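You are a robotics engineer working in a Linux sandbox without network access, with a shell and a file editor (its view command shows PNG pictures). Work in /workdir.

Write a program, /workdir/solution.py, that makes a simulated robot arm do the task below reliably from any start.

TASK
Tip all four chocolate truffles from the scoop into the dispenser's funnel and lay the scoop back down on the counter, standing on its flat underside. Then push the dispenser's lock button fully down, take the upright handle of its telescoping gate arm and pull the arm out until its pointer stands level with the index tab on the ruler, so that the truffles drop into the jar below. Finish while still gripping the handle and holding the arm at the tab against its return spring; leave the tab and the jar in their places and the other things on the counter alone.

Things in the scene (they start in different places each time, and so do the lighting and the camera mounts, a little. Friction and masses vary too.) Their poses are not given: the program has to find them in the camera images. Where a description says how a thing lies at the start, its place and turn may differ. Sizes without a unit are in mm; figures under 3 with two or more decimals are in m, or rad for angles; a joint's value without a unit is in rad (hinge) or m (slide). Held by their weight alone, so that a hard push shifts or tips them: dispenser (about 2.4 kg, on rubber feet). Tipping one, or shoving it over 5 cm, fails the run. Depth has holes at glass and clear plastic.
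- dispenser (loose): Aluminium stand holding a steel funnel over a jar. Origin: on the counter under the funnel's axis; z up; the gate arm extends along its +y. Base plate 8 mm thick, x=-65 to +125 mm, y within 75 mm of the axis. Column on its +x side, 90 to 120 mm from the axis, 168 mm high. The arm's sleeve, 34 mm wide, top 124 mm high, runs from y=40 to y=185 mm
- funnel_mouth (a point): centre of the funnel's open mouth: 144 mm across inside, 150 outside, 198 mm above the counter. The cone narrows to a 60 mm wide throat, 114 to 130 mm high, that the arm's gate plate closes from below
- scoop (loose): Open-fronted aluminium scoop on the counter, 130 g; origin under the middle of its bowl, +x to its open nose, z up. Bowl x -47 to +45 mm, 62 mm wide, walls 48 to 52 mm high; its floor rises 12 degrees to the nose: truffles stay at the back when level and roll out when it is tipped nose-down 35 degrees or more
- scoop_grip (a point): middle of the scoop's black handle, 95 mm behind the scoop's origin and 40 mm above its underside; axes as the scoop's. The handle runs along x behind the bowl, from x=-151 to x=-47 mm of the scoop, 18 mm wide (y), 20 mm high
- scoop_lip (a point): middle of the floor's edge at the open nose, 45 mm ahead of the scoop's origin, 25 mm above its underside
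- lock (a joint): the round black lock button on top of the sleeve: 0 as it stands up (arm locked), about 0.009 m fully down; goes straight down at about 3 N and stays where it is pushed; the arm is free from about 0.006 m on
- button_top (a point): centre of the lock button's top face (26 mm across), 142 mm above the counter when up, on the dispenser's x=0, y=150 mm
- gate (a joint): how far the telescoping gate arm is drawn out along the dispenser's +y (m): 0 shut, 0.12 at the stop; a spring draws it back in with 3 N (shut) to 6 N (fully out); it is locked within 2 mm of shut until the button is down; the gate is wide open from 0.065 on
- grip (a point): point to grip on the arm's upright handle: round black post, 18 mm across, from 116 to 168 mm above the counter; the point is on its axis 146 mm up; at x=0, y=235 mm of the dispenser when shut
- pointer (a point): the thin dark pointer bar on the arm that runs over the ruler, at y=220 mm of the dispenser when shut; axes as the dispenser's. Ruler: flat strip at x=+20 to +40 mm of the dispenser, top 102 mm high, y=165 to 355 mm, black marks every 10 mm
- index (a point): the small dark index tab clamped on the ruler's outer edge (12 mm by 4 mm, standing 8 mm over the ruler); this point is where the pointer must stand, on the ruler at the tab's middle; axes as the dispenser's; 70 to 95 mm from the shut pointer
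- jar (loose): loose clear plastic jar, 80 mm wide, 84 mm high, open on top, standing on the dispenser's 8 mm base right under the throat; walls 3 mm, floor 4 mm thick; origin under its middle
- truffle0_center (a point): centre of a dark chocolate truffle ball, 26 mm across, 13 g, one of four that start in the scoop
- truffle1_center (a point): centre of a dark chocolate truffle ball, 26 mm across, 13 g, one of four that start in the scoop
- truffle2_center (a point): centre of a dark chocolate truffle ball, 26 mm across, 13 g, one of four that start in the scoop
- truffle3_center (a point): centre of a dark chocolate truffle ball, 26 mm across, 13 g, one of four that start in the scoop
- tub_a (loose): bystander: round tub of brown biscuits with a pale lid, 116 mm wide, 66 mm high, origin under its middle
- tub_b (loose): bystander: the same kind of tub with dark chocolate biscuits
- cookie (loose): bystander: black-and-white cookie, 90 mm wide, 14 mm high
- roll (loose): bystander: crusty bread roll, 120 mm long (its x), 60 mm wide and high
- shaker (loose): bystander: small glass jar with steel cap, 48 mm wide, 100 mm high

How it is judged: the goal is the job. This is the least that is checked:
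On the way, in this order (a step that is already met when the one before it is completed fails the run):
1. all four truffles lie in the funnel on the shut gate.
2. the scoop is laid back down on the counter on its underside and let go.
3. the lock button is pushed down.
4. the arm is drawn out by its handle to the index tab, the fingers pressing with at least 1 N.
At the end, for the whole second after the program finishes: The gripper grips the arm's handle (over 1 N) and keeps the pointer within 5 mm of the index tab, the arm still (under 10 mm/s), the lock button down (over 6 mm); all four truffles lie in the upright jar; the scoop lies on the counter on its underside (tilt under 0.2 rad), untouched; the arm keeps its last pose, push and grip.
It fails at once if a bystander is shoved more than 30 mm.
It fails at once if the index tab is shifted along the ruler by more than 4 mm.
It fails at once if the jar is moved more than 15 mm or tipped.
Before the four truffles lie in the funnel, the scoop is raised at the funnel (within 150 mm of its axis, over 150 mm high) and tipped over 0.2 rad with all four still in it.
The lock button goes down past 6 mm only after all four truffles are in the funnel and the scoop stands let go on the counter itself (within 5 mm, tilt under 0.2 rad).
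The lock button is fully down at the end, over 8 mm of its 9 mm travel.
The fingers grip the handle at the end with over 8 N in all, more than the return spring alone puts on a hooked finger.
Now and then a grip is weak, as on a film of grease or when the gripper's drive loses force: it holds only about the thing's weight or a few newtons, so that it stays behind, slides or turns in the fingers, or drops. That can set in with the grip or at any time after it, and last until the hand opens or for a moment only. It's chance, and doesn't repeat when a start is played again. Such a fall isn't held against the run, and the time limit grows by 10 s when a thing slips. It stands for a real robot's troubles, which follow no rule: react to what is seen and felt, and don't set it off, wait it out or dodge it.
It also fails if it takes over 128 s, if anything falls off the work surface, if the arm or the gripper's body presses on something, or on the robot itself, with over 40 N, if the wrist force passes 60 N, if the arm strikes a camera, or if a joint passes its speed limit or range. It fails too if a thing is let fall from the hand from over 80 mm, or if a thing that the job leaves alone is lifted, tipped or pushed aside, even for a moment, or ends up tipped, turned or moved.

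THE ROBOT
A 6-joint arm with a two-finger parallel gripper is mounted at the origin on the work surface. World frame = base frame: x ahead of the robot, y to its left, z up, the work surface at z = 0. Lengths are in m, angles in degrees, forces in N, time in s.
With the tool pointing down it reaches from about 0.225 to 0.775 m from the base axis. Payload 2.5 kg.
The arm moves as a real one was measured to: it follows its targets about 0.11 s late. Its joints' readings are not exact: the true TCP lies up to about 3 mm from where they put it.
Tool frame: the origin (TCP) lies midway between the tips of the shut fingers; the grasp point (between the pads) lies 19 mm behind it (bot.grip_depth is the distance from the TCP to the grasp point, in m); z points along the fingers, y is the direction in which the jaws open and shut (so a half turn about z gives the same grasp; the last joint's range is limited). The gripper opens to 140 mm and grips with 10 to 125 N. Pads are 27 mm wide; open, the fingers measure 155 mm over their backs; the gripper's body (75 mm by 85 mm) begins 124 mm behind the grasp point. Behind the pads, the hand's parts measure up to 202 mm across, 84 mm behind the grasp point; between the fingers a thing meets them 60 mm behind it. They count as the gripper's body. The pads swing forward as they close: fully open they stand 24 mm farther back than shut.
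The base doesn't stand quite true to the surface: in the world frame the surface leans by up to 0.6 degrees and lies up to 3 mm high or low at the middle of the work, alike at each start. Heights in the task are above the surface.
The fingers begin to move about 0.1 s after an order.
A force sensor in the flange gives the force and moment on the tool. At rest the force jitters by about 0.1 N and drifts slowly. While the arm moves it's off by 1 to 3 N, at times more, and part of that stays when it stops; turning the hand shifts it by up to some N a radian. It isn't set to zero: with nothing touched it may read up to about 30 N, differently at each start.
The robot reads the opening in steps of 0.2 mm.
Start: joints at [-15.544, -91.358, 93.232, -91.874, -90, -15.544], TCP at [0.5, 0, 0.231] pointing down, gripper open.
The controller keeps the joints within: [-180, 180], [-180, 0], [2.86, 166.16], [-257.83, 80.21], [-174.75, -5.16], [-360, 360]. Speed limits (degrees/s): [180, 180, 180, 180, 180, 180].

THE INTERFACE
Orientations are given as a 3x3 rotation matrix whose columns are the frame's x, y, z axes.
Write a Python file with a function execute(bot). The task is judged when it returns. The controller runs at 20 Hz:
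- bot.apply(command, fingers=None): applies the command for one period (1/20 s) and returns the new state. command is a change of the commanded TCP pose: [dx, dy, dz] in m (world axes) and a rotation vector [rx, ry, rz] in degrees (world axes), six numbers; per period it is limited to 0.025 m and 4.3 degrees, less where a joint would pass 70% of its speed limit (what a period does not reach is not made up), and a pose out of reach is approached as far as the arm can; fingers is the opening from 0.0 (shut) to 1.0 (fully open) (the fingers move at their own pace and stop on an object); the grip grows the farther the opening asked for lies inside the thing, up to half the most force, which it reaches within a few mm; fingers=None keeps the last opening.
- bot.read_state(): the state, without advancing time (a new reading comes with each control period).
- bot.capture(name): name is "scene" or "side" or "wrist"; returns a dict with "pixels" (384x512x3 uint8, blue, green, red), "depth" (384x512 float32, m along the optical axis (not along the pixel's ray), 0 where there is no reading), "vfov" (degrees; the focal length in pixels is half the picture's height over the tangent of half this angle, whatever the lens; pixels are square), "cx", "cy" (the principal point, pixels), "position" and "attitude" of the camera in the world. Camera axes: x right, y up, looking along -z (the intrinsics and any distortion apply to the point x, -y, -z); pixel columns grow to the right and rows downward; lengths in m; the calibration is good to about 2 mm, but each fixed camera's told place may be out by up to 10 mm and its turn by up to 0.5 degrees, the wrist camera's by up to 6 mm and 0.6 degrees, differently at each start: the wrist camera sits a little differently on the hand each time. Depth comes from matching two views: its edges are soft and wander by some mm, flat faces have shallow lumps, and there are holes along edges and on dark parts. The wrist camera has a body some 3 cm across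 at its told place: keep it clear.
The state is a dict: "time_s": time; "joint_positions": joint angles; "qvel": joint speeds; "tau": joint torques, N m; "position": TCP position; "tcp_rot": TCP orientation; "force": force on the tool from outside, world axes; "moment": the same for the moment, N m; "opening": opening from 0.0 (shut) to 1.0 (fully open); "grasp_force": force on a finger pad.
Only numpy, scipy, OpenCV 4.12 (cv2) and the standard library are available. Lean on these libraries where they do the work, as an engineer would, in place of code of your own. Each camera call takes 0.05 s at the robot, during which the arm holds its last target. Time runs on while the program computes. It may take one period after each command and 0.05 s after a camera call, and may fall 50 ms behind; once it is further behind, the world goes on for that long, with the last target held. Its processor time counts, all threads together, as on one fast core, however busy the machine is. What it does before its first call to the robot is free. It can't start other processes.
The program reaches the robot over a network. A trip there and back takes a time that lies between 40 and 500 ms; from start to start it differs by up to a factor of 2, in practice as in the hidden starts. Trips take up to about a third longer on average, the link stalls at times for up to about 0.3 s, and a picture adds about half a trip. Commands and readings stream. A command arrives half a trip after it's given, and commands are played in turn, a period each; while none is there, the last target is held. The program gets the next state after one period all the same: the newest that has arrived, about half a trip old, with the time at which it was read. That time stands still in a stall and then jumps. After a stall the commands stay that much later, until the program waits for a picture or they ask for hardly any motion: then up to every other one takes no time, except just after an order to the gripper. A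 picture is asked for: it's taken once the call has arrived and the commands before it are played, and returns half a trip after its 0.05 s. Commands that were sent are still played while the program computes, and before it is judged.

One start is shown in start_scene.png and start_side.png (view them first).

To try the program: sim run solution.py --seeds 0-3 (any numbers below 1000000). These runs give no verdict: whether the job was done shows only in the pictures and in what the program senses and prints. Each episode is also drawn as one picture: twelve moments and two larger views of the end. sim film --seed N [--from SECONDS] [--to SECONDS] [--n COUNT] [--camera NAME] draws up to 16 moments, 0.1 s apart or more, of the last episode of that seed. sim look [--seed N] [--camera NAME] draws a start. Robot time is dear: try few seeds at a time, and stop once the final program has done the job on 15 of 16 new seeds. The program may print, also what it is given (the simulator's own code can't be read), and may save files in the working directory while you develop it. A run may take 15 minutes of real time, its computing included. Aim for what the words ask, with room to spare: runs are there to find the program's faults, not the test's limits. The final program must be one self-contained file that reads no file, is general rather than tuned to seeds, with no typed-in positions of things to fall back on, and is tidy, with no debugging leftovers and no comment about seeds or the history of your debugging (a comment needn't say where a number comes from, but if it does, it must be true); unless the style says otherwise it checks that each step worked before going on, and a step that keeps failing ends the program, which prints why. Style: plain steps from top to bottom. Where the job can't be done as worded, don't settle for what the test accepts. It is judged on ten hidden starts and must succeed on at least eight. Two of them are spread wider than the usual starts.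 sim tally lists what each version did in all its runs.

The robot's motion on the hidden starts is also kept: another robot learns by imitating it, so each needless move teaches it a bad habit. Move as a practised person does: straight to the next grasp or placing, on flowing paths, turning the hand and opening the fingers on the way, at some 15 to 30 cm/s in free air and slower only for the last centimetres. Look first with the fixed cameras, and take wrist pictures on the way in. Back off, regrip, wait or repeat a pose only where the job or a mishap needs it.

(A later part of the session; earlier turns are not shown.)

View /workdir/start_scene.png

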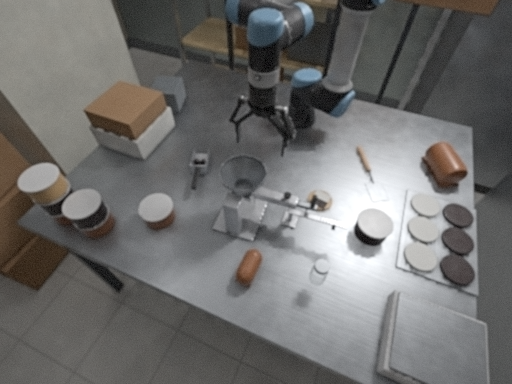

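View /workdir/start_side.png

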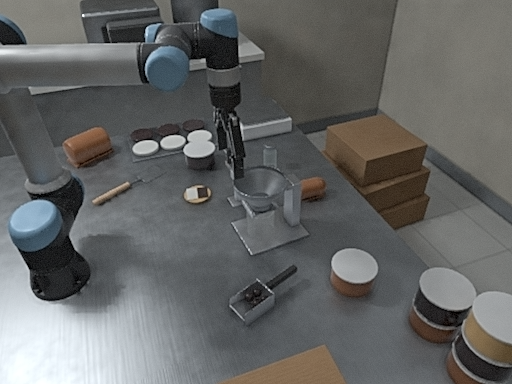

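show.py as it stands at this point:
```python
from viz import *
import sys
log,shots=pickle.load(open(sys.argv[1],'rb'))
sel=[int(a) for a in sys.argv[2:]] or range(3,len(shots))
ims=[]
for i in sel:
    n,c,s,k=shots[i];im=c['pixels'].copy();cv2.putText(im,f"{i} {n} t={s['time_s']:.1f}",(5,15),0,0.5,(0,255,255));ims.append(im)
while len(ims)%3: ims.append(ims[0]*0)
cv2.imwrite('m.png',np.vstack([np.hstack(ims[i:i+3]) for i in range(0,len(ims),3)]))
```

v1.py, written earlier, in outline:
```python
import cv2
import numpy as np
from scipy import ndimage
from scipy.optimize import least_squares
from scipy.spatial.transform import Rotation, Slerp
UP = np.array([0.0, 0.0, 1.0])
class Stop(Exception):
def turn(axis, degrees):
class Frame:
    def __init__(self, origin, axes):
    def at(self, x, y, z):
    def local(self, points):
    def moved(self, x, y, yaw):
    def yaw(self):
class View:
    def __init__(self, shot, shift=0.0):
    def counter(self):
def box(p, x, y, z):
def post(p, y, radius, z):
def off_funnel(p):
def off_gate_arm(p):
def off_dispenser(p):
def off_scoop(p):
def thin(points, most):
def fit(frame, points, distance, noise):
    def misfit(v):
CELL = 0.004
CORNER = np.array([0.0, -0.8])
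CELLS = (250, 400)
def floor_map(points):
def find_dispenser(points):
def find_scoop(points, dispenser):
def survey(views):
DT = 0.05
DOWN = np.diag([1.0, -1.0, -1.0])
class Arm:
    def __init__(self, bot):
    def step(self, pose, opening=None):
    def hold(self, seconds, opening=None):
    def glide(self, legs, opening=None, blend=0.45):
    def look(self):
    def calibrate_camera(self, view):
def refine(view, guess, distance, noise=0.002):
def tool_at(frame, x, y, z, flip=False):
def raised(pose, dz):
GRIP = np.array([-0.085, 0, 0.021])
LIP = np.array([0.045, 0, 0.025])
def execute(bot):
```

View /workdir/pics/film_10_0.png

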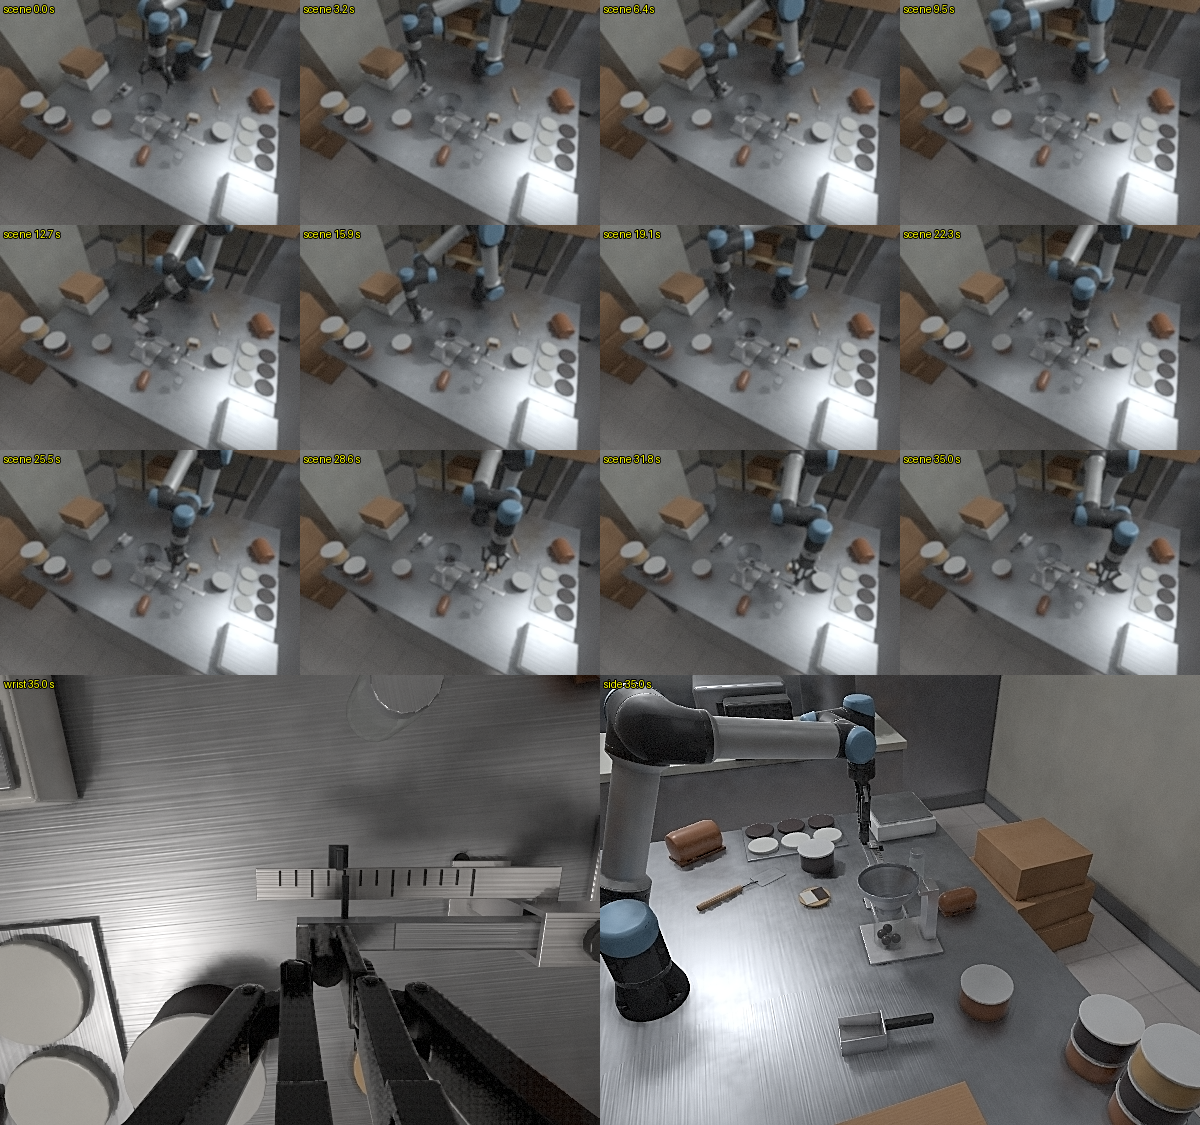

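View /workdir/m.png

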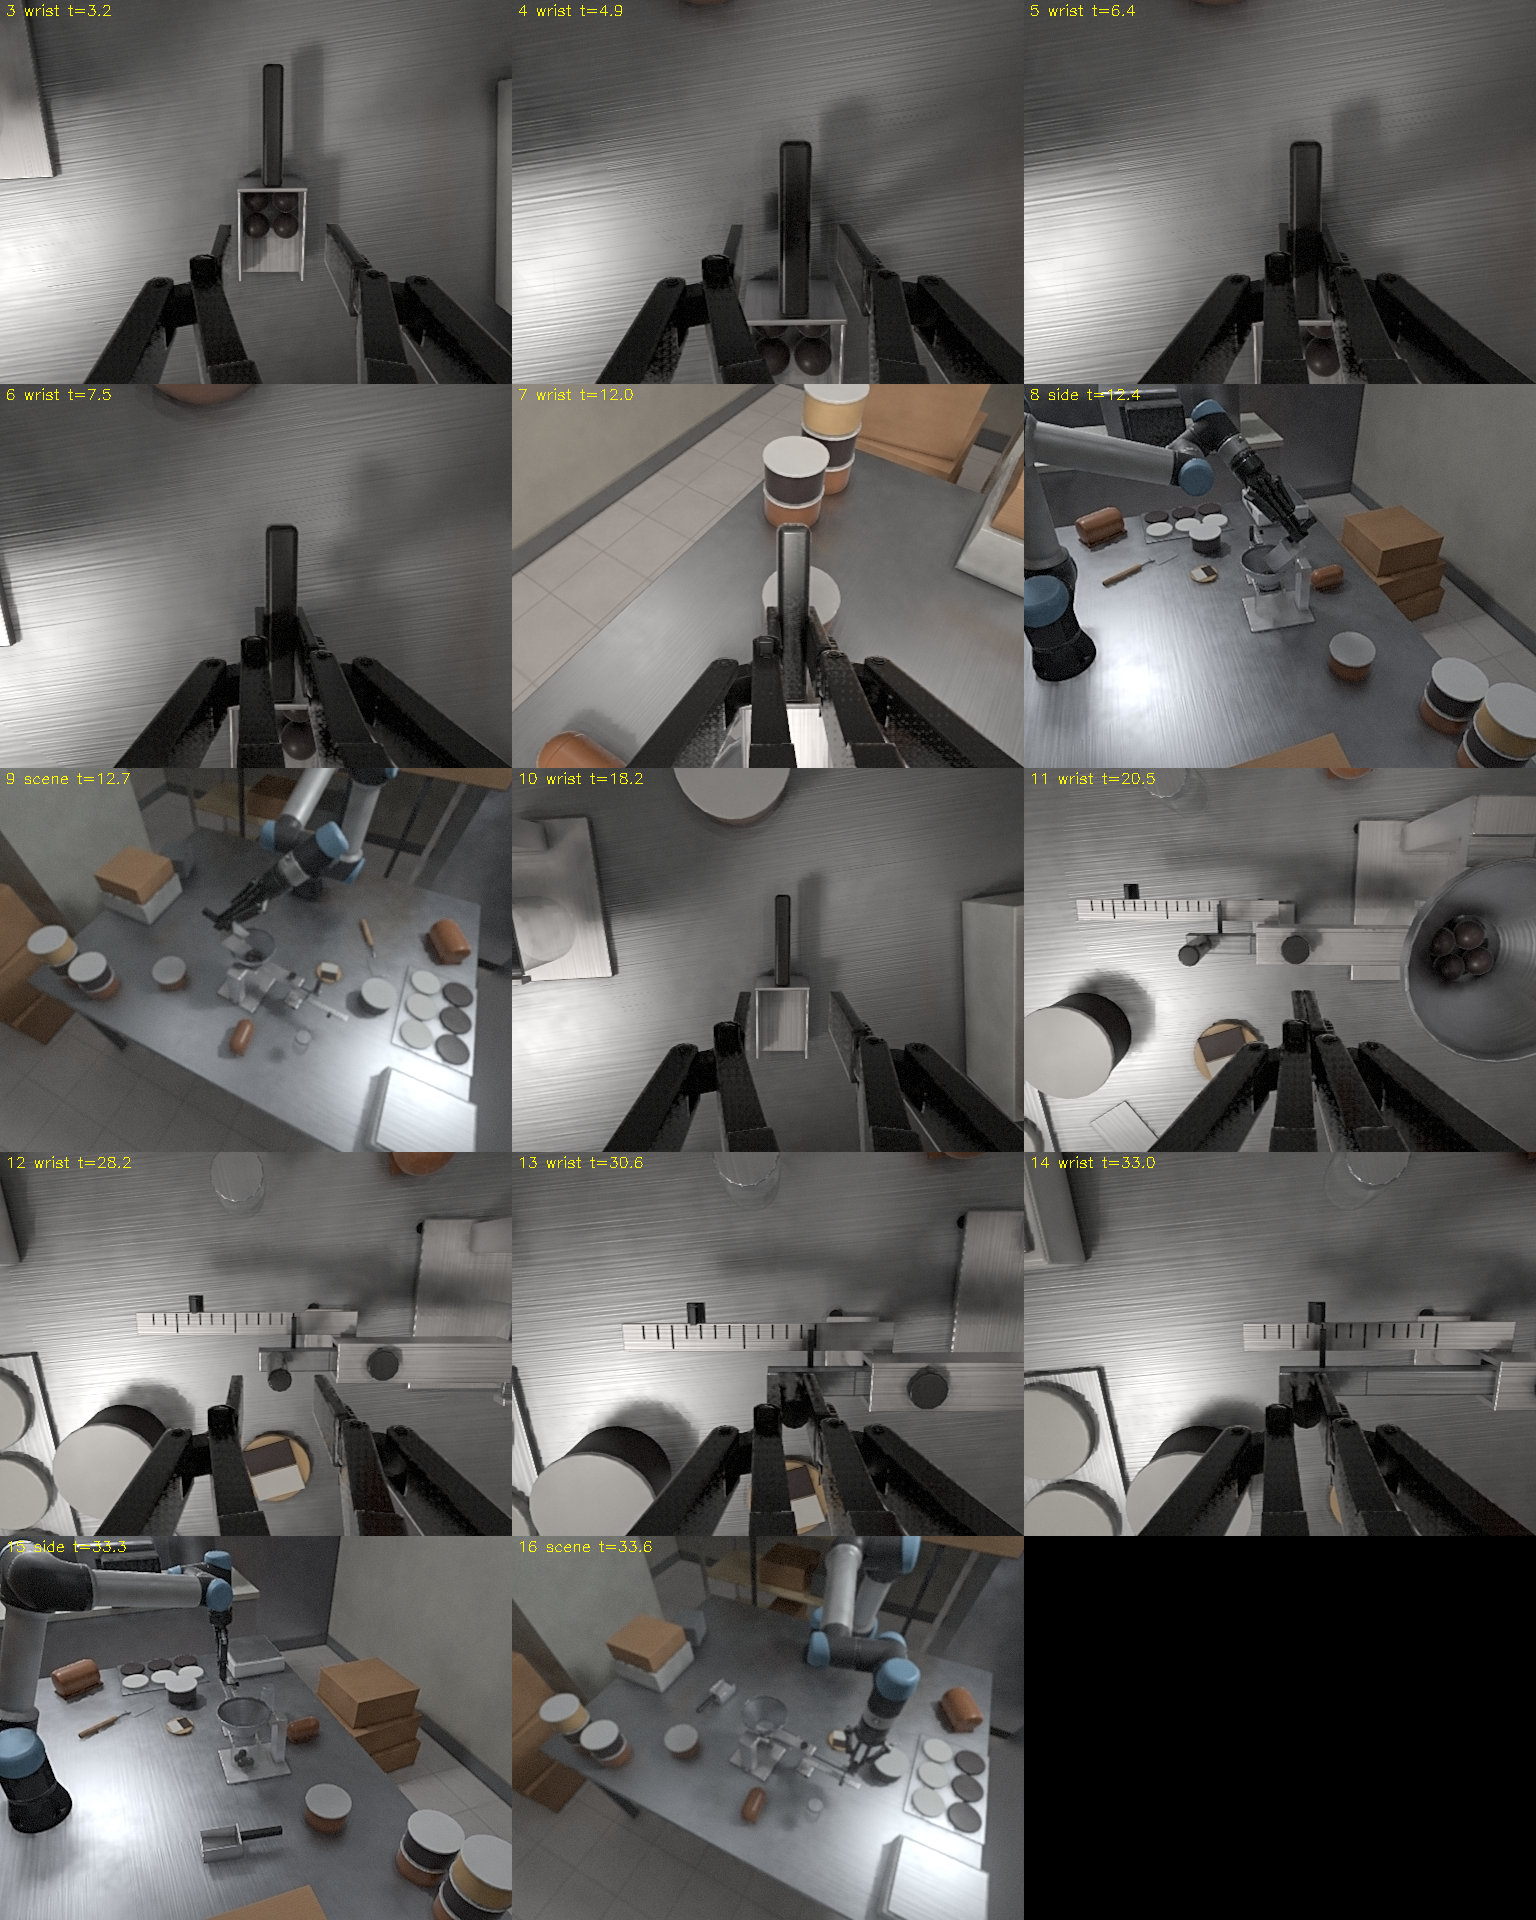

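```bash
cd /workdir; cat > plot.py <<'E'
import pickle,sys,numpy as np,cv2
log,shots=pickle.load(open(sys.argv[1],'rb'))
t0,t1=(float(sys.argv[2]),float(sys.argv[3])) if len(sys.argv)>2 else (0,999)
S=[l[2] for l in log if t0<=l[2]['time_s']<=t1];t=np.array([s['time_s'] for s in S])
g=lambda k:np.array([s[k] for s in S]).reshape(len(S),-1)
R=np.array([s['tcp_rot'] for s in S])
F=g('force');M=g('moment');Mt=np.einsum('nji,nj->ni',R,M);Ft=np.einsum('nji,nj->ni',R,F)
rows=[('pos',g('position')-g('position')[0]),('F world',F-F[0]),('F tool',Ft-Ft[0]),('M tool',Mt-Mt[0]),('grasp',g('grasp_force')),('open mm',g('opening')*140)]
W,H=1600,200;im=np.full((H*len(rows),W,3),255,np.uint8)
X=(t-t[0])/(t[-1]-t[0])*(W-70)+60
for i,(n,y) in enumerate(rows):
    lo,hi=y.min(),y.max()+1e-9;Y=i*H+H-15-(y-lo)/(hi-lo)*(H-30)
    for v in np.linspace(lo,hi,5):
        yy=int(i*H+H-15-(v-lo)/(hi-lo)*(H-30));cv2.line(im,(60,yy),(W,yy),(225,225,225));cv2.putText(im,'%.3g'%v,(0,yy),0,0.4,(0,0,0))
    for k in range(y.shape[1]): cv2.polylines(im,[np.c_[X,Y[:,k]].astype(np.int32)],False,[(0,0,255),(0,160,0),(255,0,0)][k],1,cv2.LINE_AA)
    cv2.putText(im,n,(70,i*H+14),0,0.5,(0,0,0))
for s in range(int(t[0])+1,int(t[-1])+1):
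    x=int((s-t[0])/(t[-1]-t[0])*(W-70)+60);cv2.line(im,(x,0),(x,im.shape[0]),(235,235,235));cv2.putText(im,str(s),(x,im.shape[0]-2),0,0.4,(0,0,0))
cv2.imwrite('p.png',im)
E
python3 plot.py rec/213876_1094788.pkl; python3 show.py rec/213876_1094788.pkl 3 6 11 12 14 15; python3 -c "
import pickle,numpy as np
np.set_printoptions(precision=4,suppress=True,linewidth=160)
log,shots=pickle.load(open('rec/213876_1094788.pkl','rb'))
z=0.2312;p=np.array([.5,0,.2312])
for i,(c,f,s) in enumerate(log):
    p+=c[:3]
    if shots[11][3]+20<i<shots[12][3]-22 and (i%3==0): print(i,round(s['time_s'],2),p[2].round(4),s['position'],s['force'],s['opening'],s['grasp_force'])
print(p,s['position'])
"
```

View /workdir/p.png

View /workdir/m.png

```text
348 23.48 0.1484 [0.4051 0.1546 0.1535] [ 2.5199 -7.5313 -3.8105] 0.0 0.0
351 23.62 0.1484 [0.4053 0.1547 0.1492] [ 2.9411 -7.7317 -3.837 ] 0.0 0.0
354 23.77 0.1484 [0.4054 0.1547 0.1485] [ 3.1073 -7.3181 -3.7324] 0.0 0.0
357 23.93 0.1484 [0.4054 0.1547 0.1484] [ 3.1167 -7.5815 -4.0979] 0.0 0.0
360 24.08 0.1478 [0.4054 0.1547 0.1484] [ 3.3354 -7.4476 -3.9551] 0.0 0.0
363 24.23 0.1472 [0.4054 0.1547 0.1484] [ 3.1132 -7.5746 -3.8461] 0.0 0.0
366 24.38 0.1466 [0.4054 0.1547 0.1482] [ 3.2014 -7.3651 -3.8019] 0.0 0.0
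369 24.52 0.146 [0.4054 0.1547 0.1476] [ 3.3437 -7.3114 -4.391 ] 0.0 0.0
372 24.68 0.1454 [0.4054 0.1547 0.147 ] [ 3.246  -7.248  -3.6756] 0.0 0.0
375 24.83 0.1448 [0.4054 0.1547 0.1464] [ 2.8301 -7.3023 -3.8768] 0.0 0.0
378 24.98 0.1442 [0.4054 0.1547 0.1458] [ 3.1331 -7.4275 -4.0419] 0.0 0.0
381 25.13 0.1436 [0.4054 0.1547 0.1452] [ 3.09   -7.0569 -3.6721] 0.0 0.0
384 25.28 0.143 [0.4054 0.1548 0.1447] [ 2.7915 -6.6405 -0.4057] -0.0 1.5049650544824544
387 25.43 0.1424 [0.4055 0.1548 0.1442] [ 1.8233 -6.7388 -0.4178] -0.0 1.5149625750564155
390 25.57 0.1418 [0.4055 0.1548 0.1436] [ 2.0463 -6.8819 -0.6667] -0.0 1.5153136153276137
393 25.73 0.1412 [0.4055 0.1548 0.143 ] [ 2.6599 -7.0415 -0.6633] -0.0 1.5153454210485506
396 25.88 0.1406 [0.4055 0.1548 0.1424] [ 2.4538 -6.3992 -0.621 ] -0.0 1.515291498399165
399 26.03 0.14 [0.4055 0.1548 0.1418] [ 2.2557 -7.2626 -0.494 ] -0.0 1.515395822480059
402 26.18 0.1394 [0.4055 0.1548 0.1412] [ 2.0599 -7.0379 -1.1044] -0.0 1.5154297025583219
405 26.33 0.1388 [0.4055 0.1548 0.1406] [ 2.6131 -7.1315 -0.9106] -0.0 1.5153377089336573
408 26.48 0.1382 [0.4055 0.1549 0.14  ] [ 2.1802 -6.9865 -1.0319] -0.0 1.5153295701929892
411 26.63 0.1376 [0.4055 0.1549 0.1394] [ 1.8796 -7.2664 -0.9701] -0.0 1.515493385541049
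414 26.78 0.137 [0.4055 0.1549 0.1388] [ 2.1098 -7.3299 -0.7357] -0.0 1.5155926780244044
417 26.93 0.1364 [0.4055 0.1549 0.1382] [ 2.1086 -7.6535 -0.7827] -0.0 1.5154716994402406
420 27.08 0.1358 [0.4055 0.1549 0.1376] [ 2.254  -7.7026 -0.9343] -0.0 1.5154420318140183
423 27.23 0.1352 [0.4055 0.1549 0.137 ] [ 2.4335 -7.8995 -1.0416] -0.0 1.5155353830232343
426 27.38 0.1346 [0.4055 0.1549 0.1364] [ 2.2102 -7.2068 -1.1817] -0.0 1.5154825216450263
429 27.53 0.134 [0.4055 0.1549 0.1358] [ 1.7771 -7.1099 -1.2494] -0.0 1.5154347700627113
432 27.68 0.1334 [0.4055 0.1549 0.1353] [ 0.7374 -7.1822  2.0409] -0.0 2.885368207062129
435 27.83 0.133 [0.4056 0.155  0.1348] [ 0.2017 -6.3397  5.1073] -0.0 4.434315264516044
438 27.98 0.133 [0.4057 0.1551 0.1344] [-0.9918 -5.9309  8.1058] 0.0 5.986249988491181
441 28.12 0.133 [0.4057 0.1551 0.134 ] [-1.7449 -5.7885 10.9024] 0.0 7.4355129479863535
444 28.27 0.133 [0.4057 0.1552 0.1339] [-1.9939 -5.8445 11.7392] 0.0 7.858845005684998
[0.3593 0.3133 0.1317] [0.3598 0.3127 0.1318]
```

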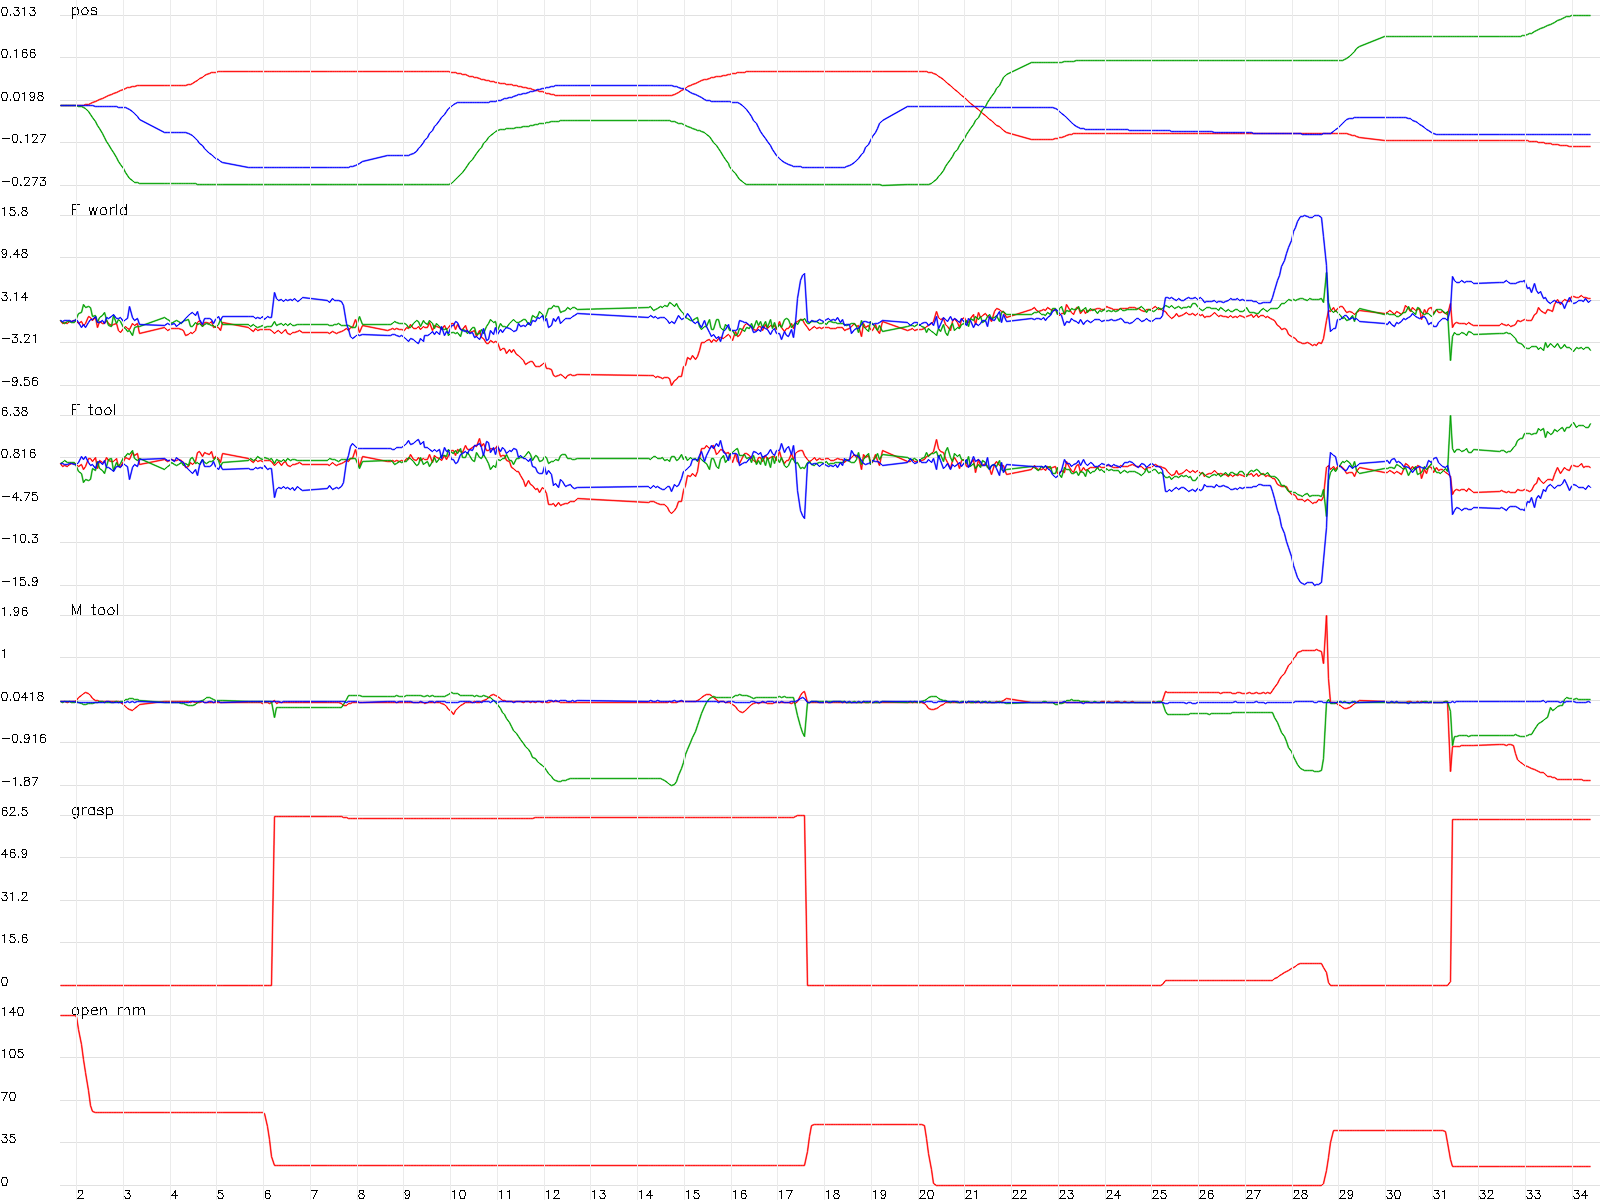

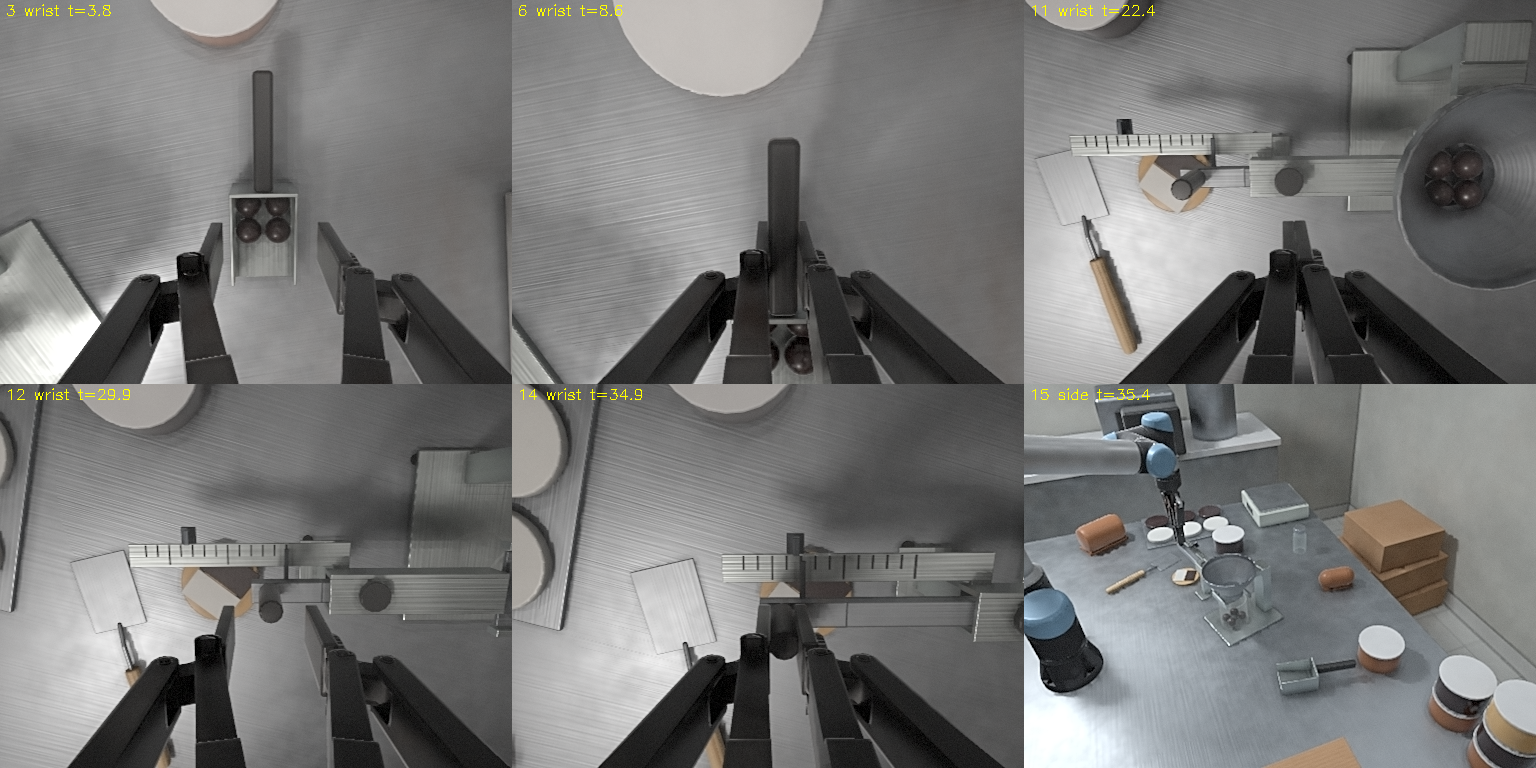

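```bash
cd /workdir; cat > t3.py <<'E'
from v1 import *
import pickle,glob
class B:
    def __init__(s,st):s.st=st
    def read_state(s):return s.st
rows=[];fr=[]
for f in sorted(glob.glob('rec/*')):
    log,shots=pickle.load(open(f,'rb'))
    arm=Arm(B(shots[2][2]));arm.calibrate_camera(View(shots[2][1]))
    D=find_dispenser(survey([View(shots[i][1]) for i in (0,1)]))[0]
    for i in (11,12,14):
        c=shots[i][1];v=View(c,c['attitude']@arm.camera_shift)
        if i==11: D=refine(v,D,off_dispenser)
        X,Y=np.mgrid[0.07:-0.02:-0.0003,0.37:0.13:-0.0003]
        P=np.stack([X,Y,X*0+0.102],-1)@D.axes.T+D.origin
        q=v.camera.local(P);u=v.centre[0]+v.focal*q[...,0]/-q[...,2];w=v.centre[1]-v.focal*q[...,1]/-q[...,2]
        col=cv2.remap(v.pixels,u.astype('f'),w.astype('f'),cv2.INTER_LINEAR)
        Z=np.zeros(v.depth.shape,'f');Z[v.depth>0]=D.local(v.points)[:,2]
        h=cv2.applyColorMap(np.clip((Z-0.085)/0.05*255,0,255).astype(np.uint8),cv2.COLORMAP_TURBO);h[v.depth==0]=255
        rows.append(np.hstack([col,cv2.remap(h,u.astype('f'),w.astype('f'),cv2.INTER_NEAREST)]))
        if i==11:
            h=cv2.applyColorMap(np.clip((Z-0.11)/0.05*255,0,255).astype(np.uint8),cv2.COLORMAP_TURBO);h[v.depth==0]=255
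            fr+=[cv2.resize(a[120:240,370:500],None,fx=3,fy=3,interpolation=0) for a in (v.pixels,h)]
            L=D.local(v.points);L=L[np.hypot(L[:,0],L[:,1])<0.026];print(np.percentile(L[:,2],[1,10,50,90,99]))
        print('ruler',[np.median(L[:,2]) for L in [D.local(v.points)] for L in [L[box(L,(.024,.036),(.25,.35),(.09,.12))==0]]])
cv2.imwrite('m.png',np.vstack(rows));cv2.imwrite('p.png',np.hstack(fr))
E
python3 t3.py
```

View /workdir/m.png

View /workdir/p.png

```text
cal [[-0.0037  0.0019 -0.0034]
 [-0.0042  0.002  -0.0046]]
refine [ 5.629e-01  3.200e-03 -5.000e-04] -5.16 0.8803921568627451 9175
[0.11109524 0.11817204 0.13276053 0.13650168 0.13779321]
ruler [np.float64(0.10243270188866109)]
ruler [np.float64(0.1018317612302944)]
ruler [np.float64(0.1012896808802903)]
cal [[-0.0029 -0.0036 -0.0027]
 [-0.0036 -0.0041 -0.0036]]
refine [ 0.4474  0.0119 -0.0007] 16.22 0.8594040968342644 9663
[0.11123112 0.11867704 0.13353097 0.13692337 0.13810009]
ruler [np.float64(0.10260349407411919)]
ruler [np.float64(0.10258443664704645)]
ruler [np.float64(0.10263470965971631)]
```

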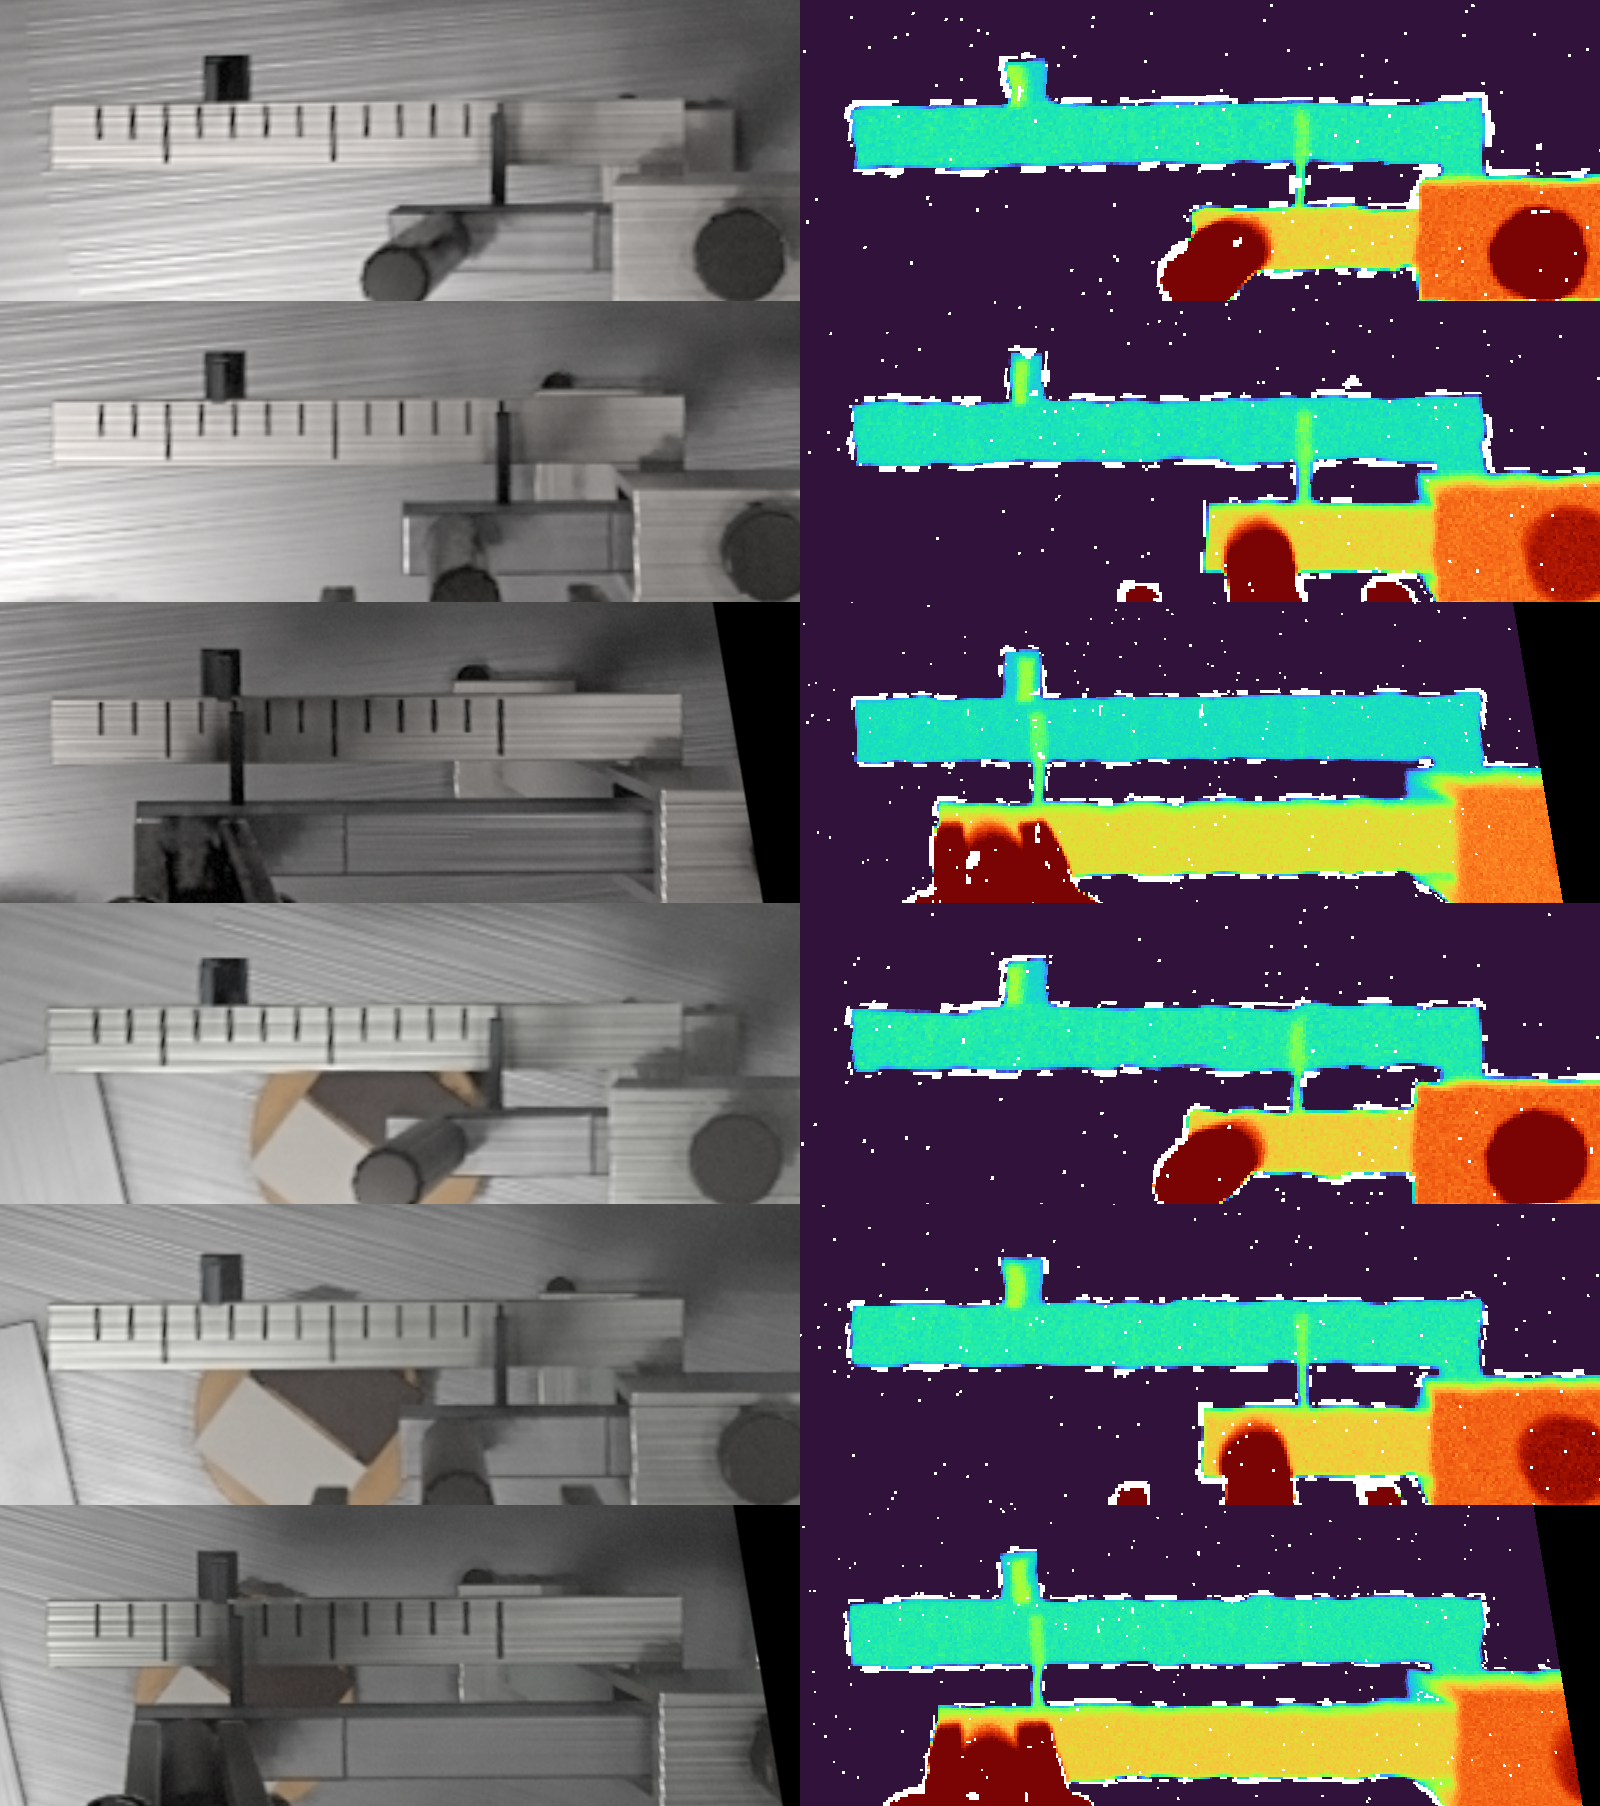

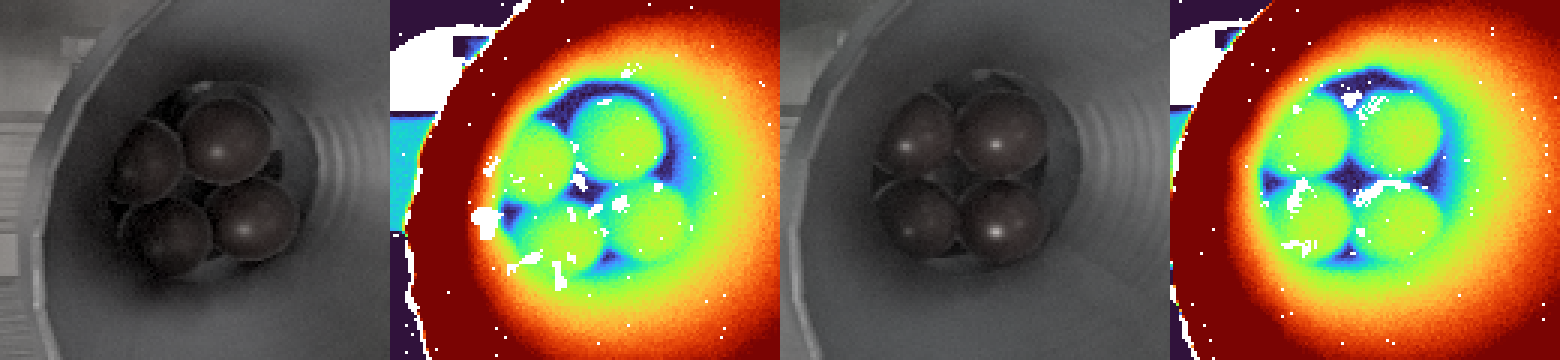

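```bash
cd /workdir; cat > t4.py <<'E'
import pickle,glob,numpy as np
from scipy.spatial.transform import Rotation
np.set_printoptions(precision=3,suppress=True,linewidth=200)
for f in sorted(glob.glob('rec/*')):
    log,shots=pickle.load(open(f,'rb'))
    S=[l[2] for l in log];t=np.array([s['time_s'] for s in S]);print(np.unique(np.diff(t).round(3),return_counts=True))
    k=np.r_[True,np.diff(t)>1e-4];S=[s for s,a in zip(S,k) if a];t=t[k]
    g=lambda k:np.array([s[k] for s in S])
    R=g('tcp_rot');M=np.einsum('nji,nj->ni',R,g('moment'));G=g('grasp_force')
    for L in (0.1,0.15,0.2):
        P=g('position')-L*R[:,:,2]
        v=np.diff(P,axis=0)/np.diff(t)[:,None];a=np.zeros_like(P);a[1:-1]=np.diff(v,axis=0)/((t[2:]-t[:-2])/2)[:,None]
        sf=np.einsum('nji,nj->ni',R,a+[0,0,9.81])
        held=(G>30)&(t<19)&(g('position')[:,2]>0.026);pour=t[np.argmin(-R[:,2,2])]
        full=held&(t<pour-1);emp=held&(t>pour-0.3);free=(G==0)
        m=full|emp|free
        A=np.c_[np.ones(len(t)),sf[:,0],full,emp]
        c=np.linalg.lstsq(A[m],M[m,1],rcond=None)[0];r=M[:,1]-A@c
        print(L,c,r[m].std(),np.abs(r[m]).max())
    print((M[:,1]-A[:,:2]@c[:2])[(t>5)&(t<19)])
E
python3 t4.py
```

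```text
(array([0.   , 0.033, 0.05 , 0.217, 0.375, 0.558, 0.583, 1.025]), array([  3,   1, 536,   1,   6,   1,   1,   1]))
0.1 [ 0.127 -0.319  0.132  0.106] 0.01790003594508936 0.07495691409129324
0.15 [ 0.127 -0.316  0.125  0.099] 0.021999821462551063 0.09613326437026729
0.2 [ 0.127 -0.313  0.118  0.093] 0.028422821176667067 0.15316837952651383
[-0.008 -0.011 -0.02  -0.011 -0.012 -0.021 -0.006 -0.276 -0.256 -0.263 -0.253 -0.254 -0.249 -0.251 -0.251 -0.256 -0.253 -0.249 -0.251 -0.249 -0.252 -0.254 -0.249 -0.242 -0.25  -0.247 -0.245 -0.133
  0.002  0.121  0.128  0.147  0.137  0.122  0.149  0.127  0.128  0.144  0.152  0.154  0.154  0.158  0.161  0.158  0.164  0.164  0.129  0.145  0.154  0.141  0.153  0.132  0.144  0.123  0.134  0.134
  0.14   0.143  0.129  0.133  0.135  0.156  0.166  0.143  0.156  0.141  0.132  0.118  0.122  0.132  0.13   0.118  0.125  0.121  0.136  0.114  0.138  0.132  0.109  0.104  0.097  0.066  0.053  0.073
  0.06   0.065  0.098  0.067  0.095  0.084  0.089  0.088  0.104  0.107  0.112  0.095  0.082  0.099  0.122  0.119  0.117  0.094  0.095  0.147  0.086  0.094  0.109  0.108  0.147  0.133  0.12   0.132
  0.125  0.107  0.081  0.081  0.076  0.066  0.071  0.072  0.068  0.069  0.066  0.073  0.072  0.07   0.086  0.106  0.141  0.186  0.199  0.206  0.181  0.163  0.102  0.084  0.077  0.062  0.054  0.081
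  0.079  0.051  0.04  -0.025 -0.034 -0.06  -0.035 -0.02   0.009  0.038  0.059  0.093  0.072  0.099  0.098  0.109  0.11   0.103  0.109  0.121  0.127  0.112  0.131  0.139  0.138  0.139  0.117  0.096
  0.112  0.094  0.091  0.113  0.122  0.115  0.096  0.082  0.101  0.092  0.114  0.131  0.129  0.12   0.121  0.09   0.08   0.085 -0.189 -0.47  -0.663 -0.626 -0.149 -0.008 -0.002  0.    -0.018 -0.007
 -0.002 -0.002 -0.005 -0.006 -0.006 -0.008 -0.003 -0.009 -0.011 -0.004 -0.012 -0.004 -0.013 -0.017 -0.001 -0.01  -0.001  0.002 -0.001 -0.001 -0.009 -0.009 -0.012 -0.02  -0.008 -0.006 -0.021 -0.006
  0.001  0.014 -0.003 -0.001  0.003  0.001  0.001 -0.    -0.007 -0.015 -0.014 -0.015  0.002  0.005  0.008  0.023  0.019]
(array([0.042, 0.05 , 0.058, 0.542, 0.55 , 1.525]), array([117, 305, 115,   3,   5,   1]))
0.1 [-0.055 -0.25   0.124  0.106] 0.013781286797192522 0.07542754300826271
0.15 [-0.055 -0.247  0.119  0.1  ] 0.012563246220951544 0.08162425278754681
0.2 [-0.055 -0.245  0.115  0.095] 0.015210520333550305 0.08807826989670664
[ 0.006  0.013  0.02   0.012  0.009  0.015  0.01   0.012  0.016  0.017  0.011  0.011  0.006  0.015 -0.348 -0.138 -0.131 -0.127 -0.124 -0.13  -0.129 -0.13  -0.129 -0.132 -0.12  -0.129 -0.132 -0.133
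 -0.132 -0.132 -0.13  -0.129 -0.13  -0.128 -0.06   0.061  0.141  0.141  0.132  0.141  0.135  0.138  0.13   0.111  0.124  0.124  0.122  0.136  0.128  0.127  0.117  0.137  0.131  0.149  0.137  0.131
  0.131  0.133  0.124  0.127  0.135  0.127  0.137  0.128  0.122  0.119  0.117  0.113  0.115  0.112  0.136  0.127  0.139  0.142  0.117  0.129  0.137  0.135  0.137  0.135  0.13   0.137  0.129  0.128
  0.14   0.123  0.109  0.109  0.08   0.091  0.086  0.096  0.091  0.11   0.091  0.087  0.086  0.078  0.094  0.094  0.096  0.088  0.094  0.09   0.095  0.026  0.084  0.071  0.087  0.093  0.101  0.098
  0.103  0.105  0.118  0.118  0.13   0.111  0.114  0.102  0.106  0.11   0.111  0.109  0.108  0.109  0.108  0.105  0.12   0.112  0.116  0.11   0.125  0.118  0.147  0.149  0.14   0.133  0.125  0.105
  0.084  0.083  0.077  0.087  0.077  0.064  0.083  0.058  0.06   0.047  0.043  0.046  0.05   0.07   0.074  0.081  0.095  0.102  0.094  0.107  0.085  0.085  0.1    0.089  0.089  0.086  0.088  0.09
  0.092  0.09   0.078  0.101  0.097  0.09   0.101  0.099  0.088  0.106  0.105  0.105  0.103  0.11   0.094  0.117  0.096  0.095  0.099  0.09  -0.091 -0.302 -0.558 -0.697 -0.779 -0.012 -0.008  0.002
  0.011  0.007  0.004  0.004  0.002  0.006  0.003  0.006 -0.002 -0.     0.007  0.003  0.001 -0.003 -0.008 -0.004 -0.012  0.001 -0.016 -0.009 -0.011  0.005 -0.006 -0.007  0.008]
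```

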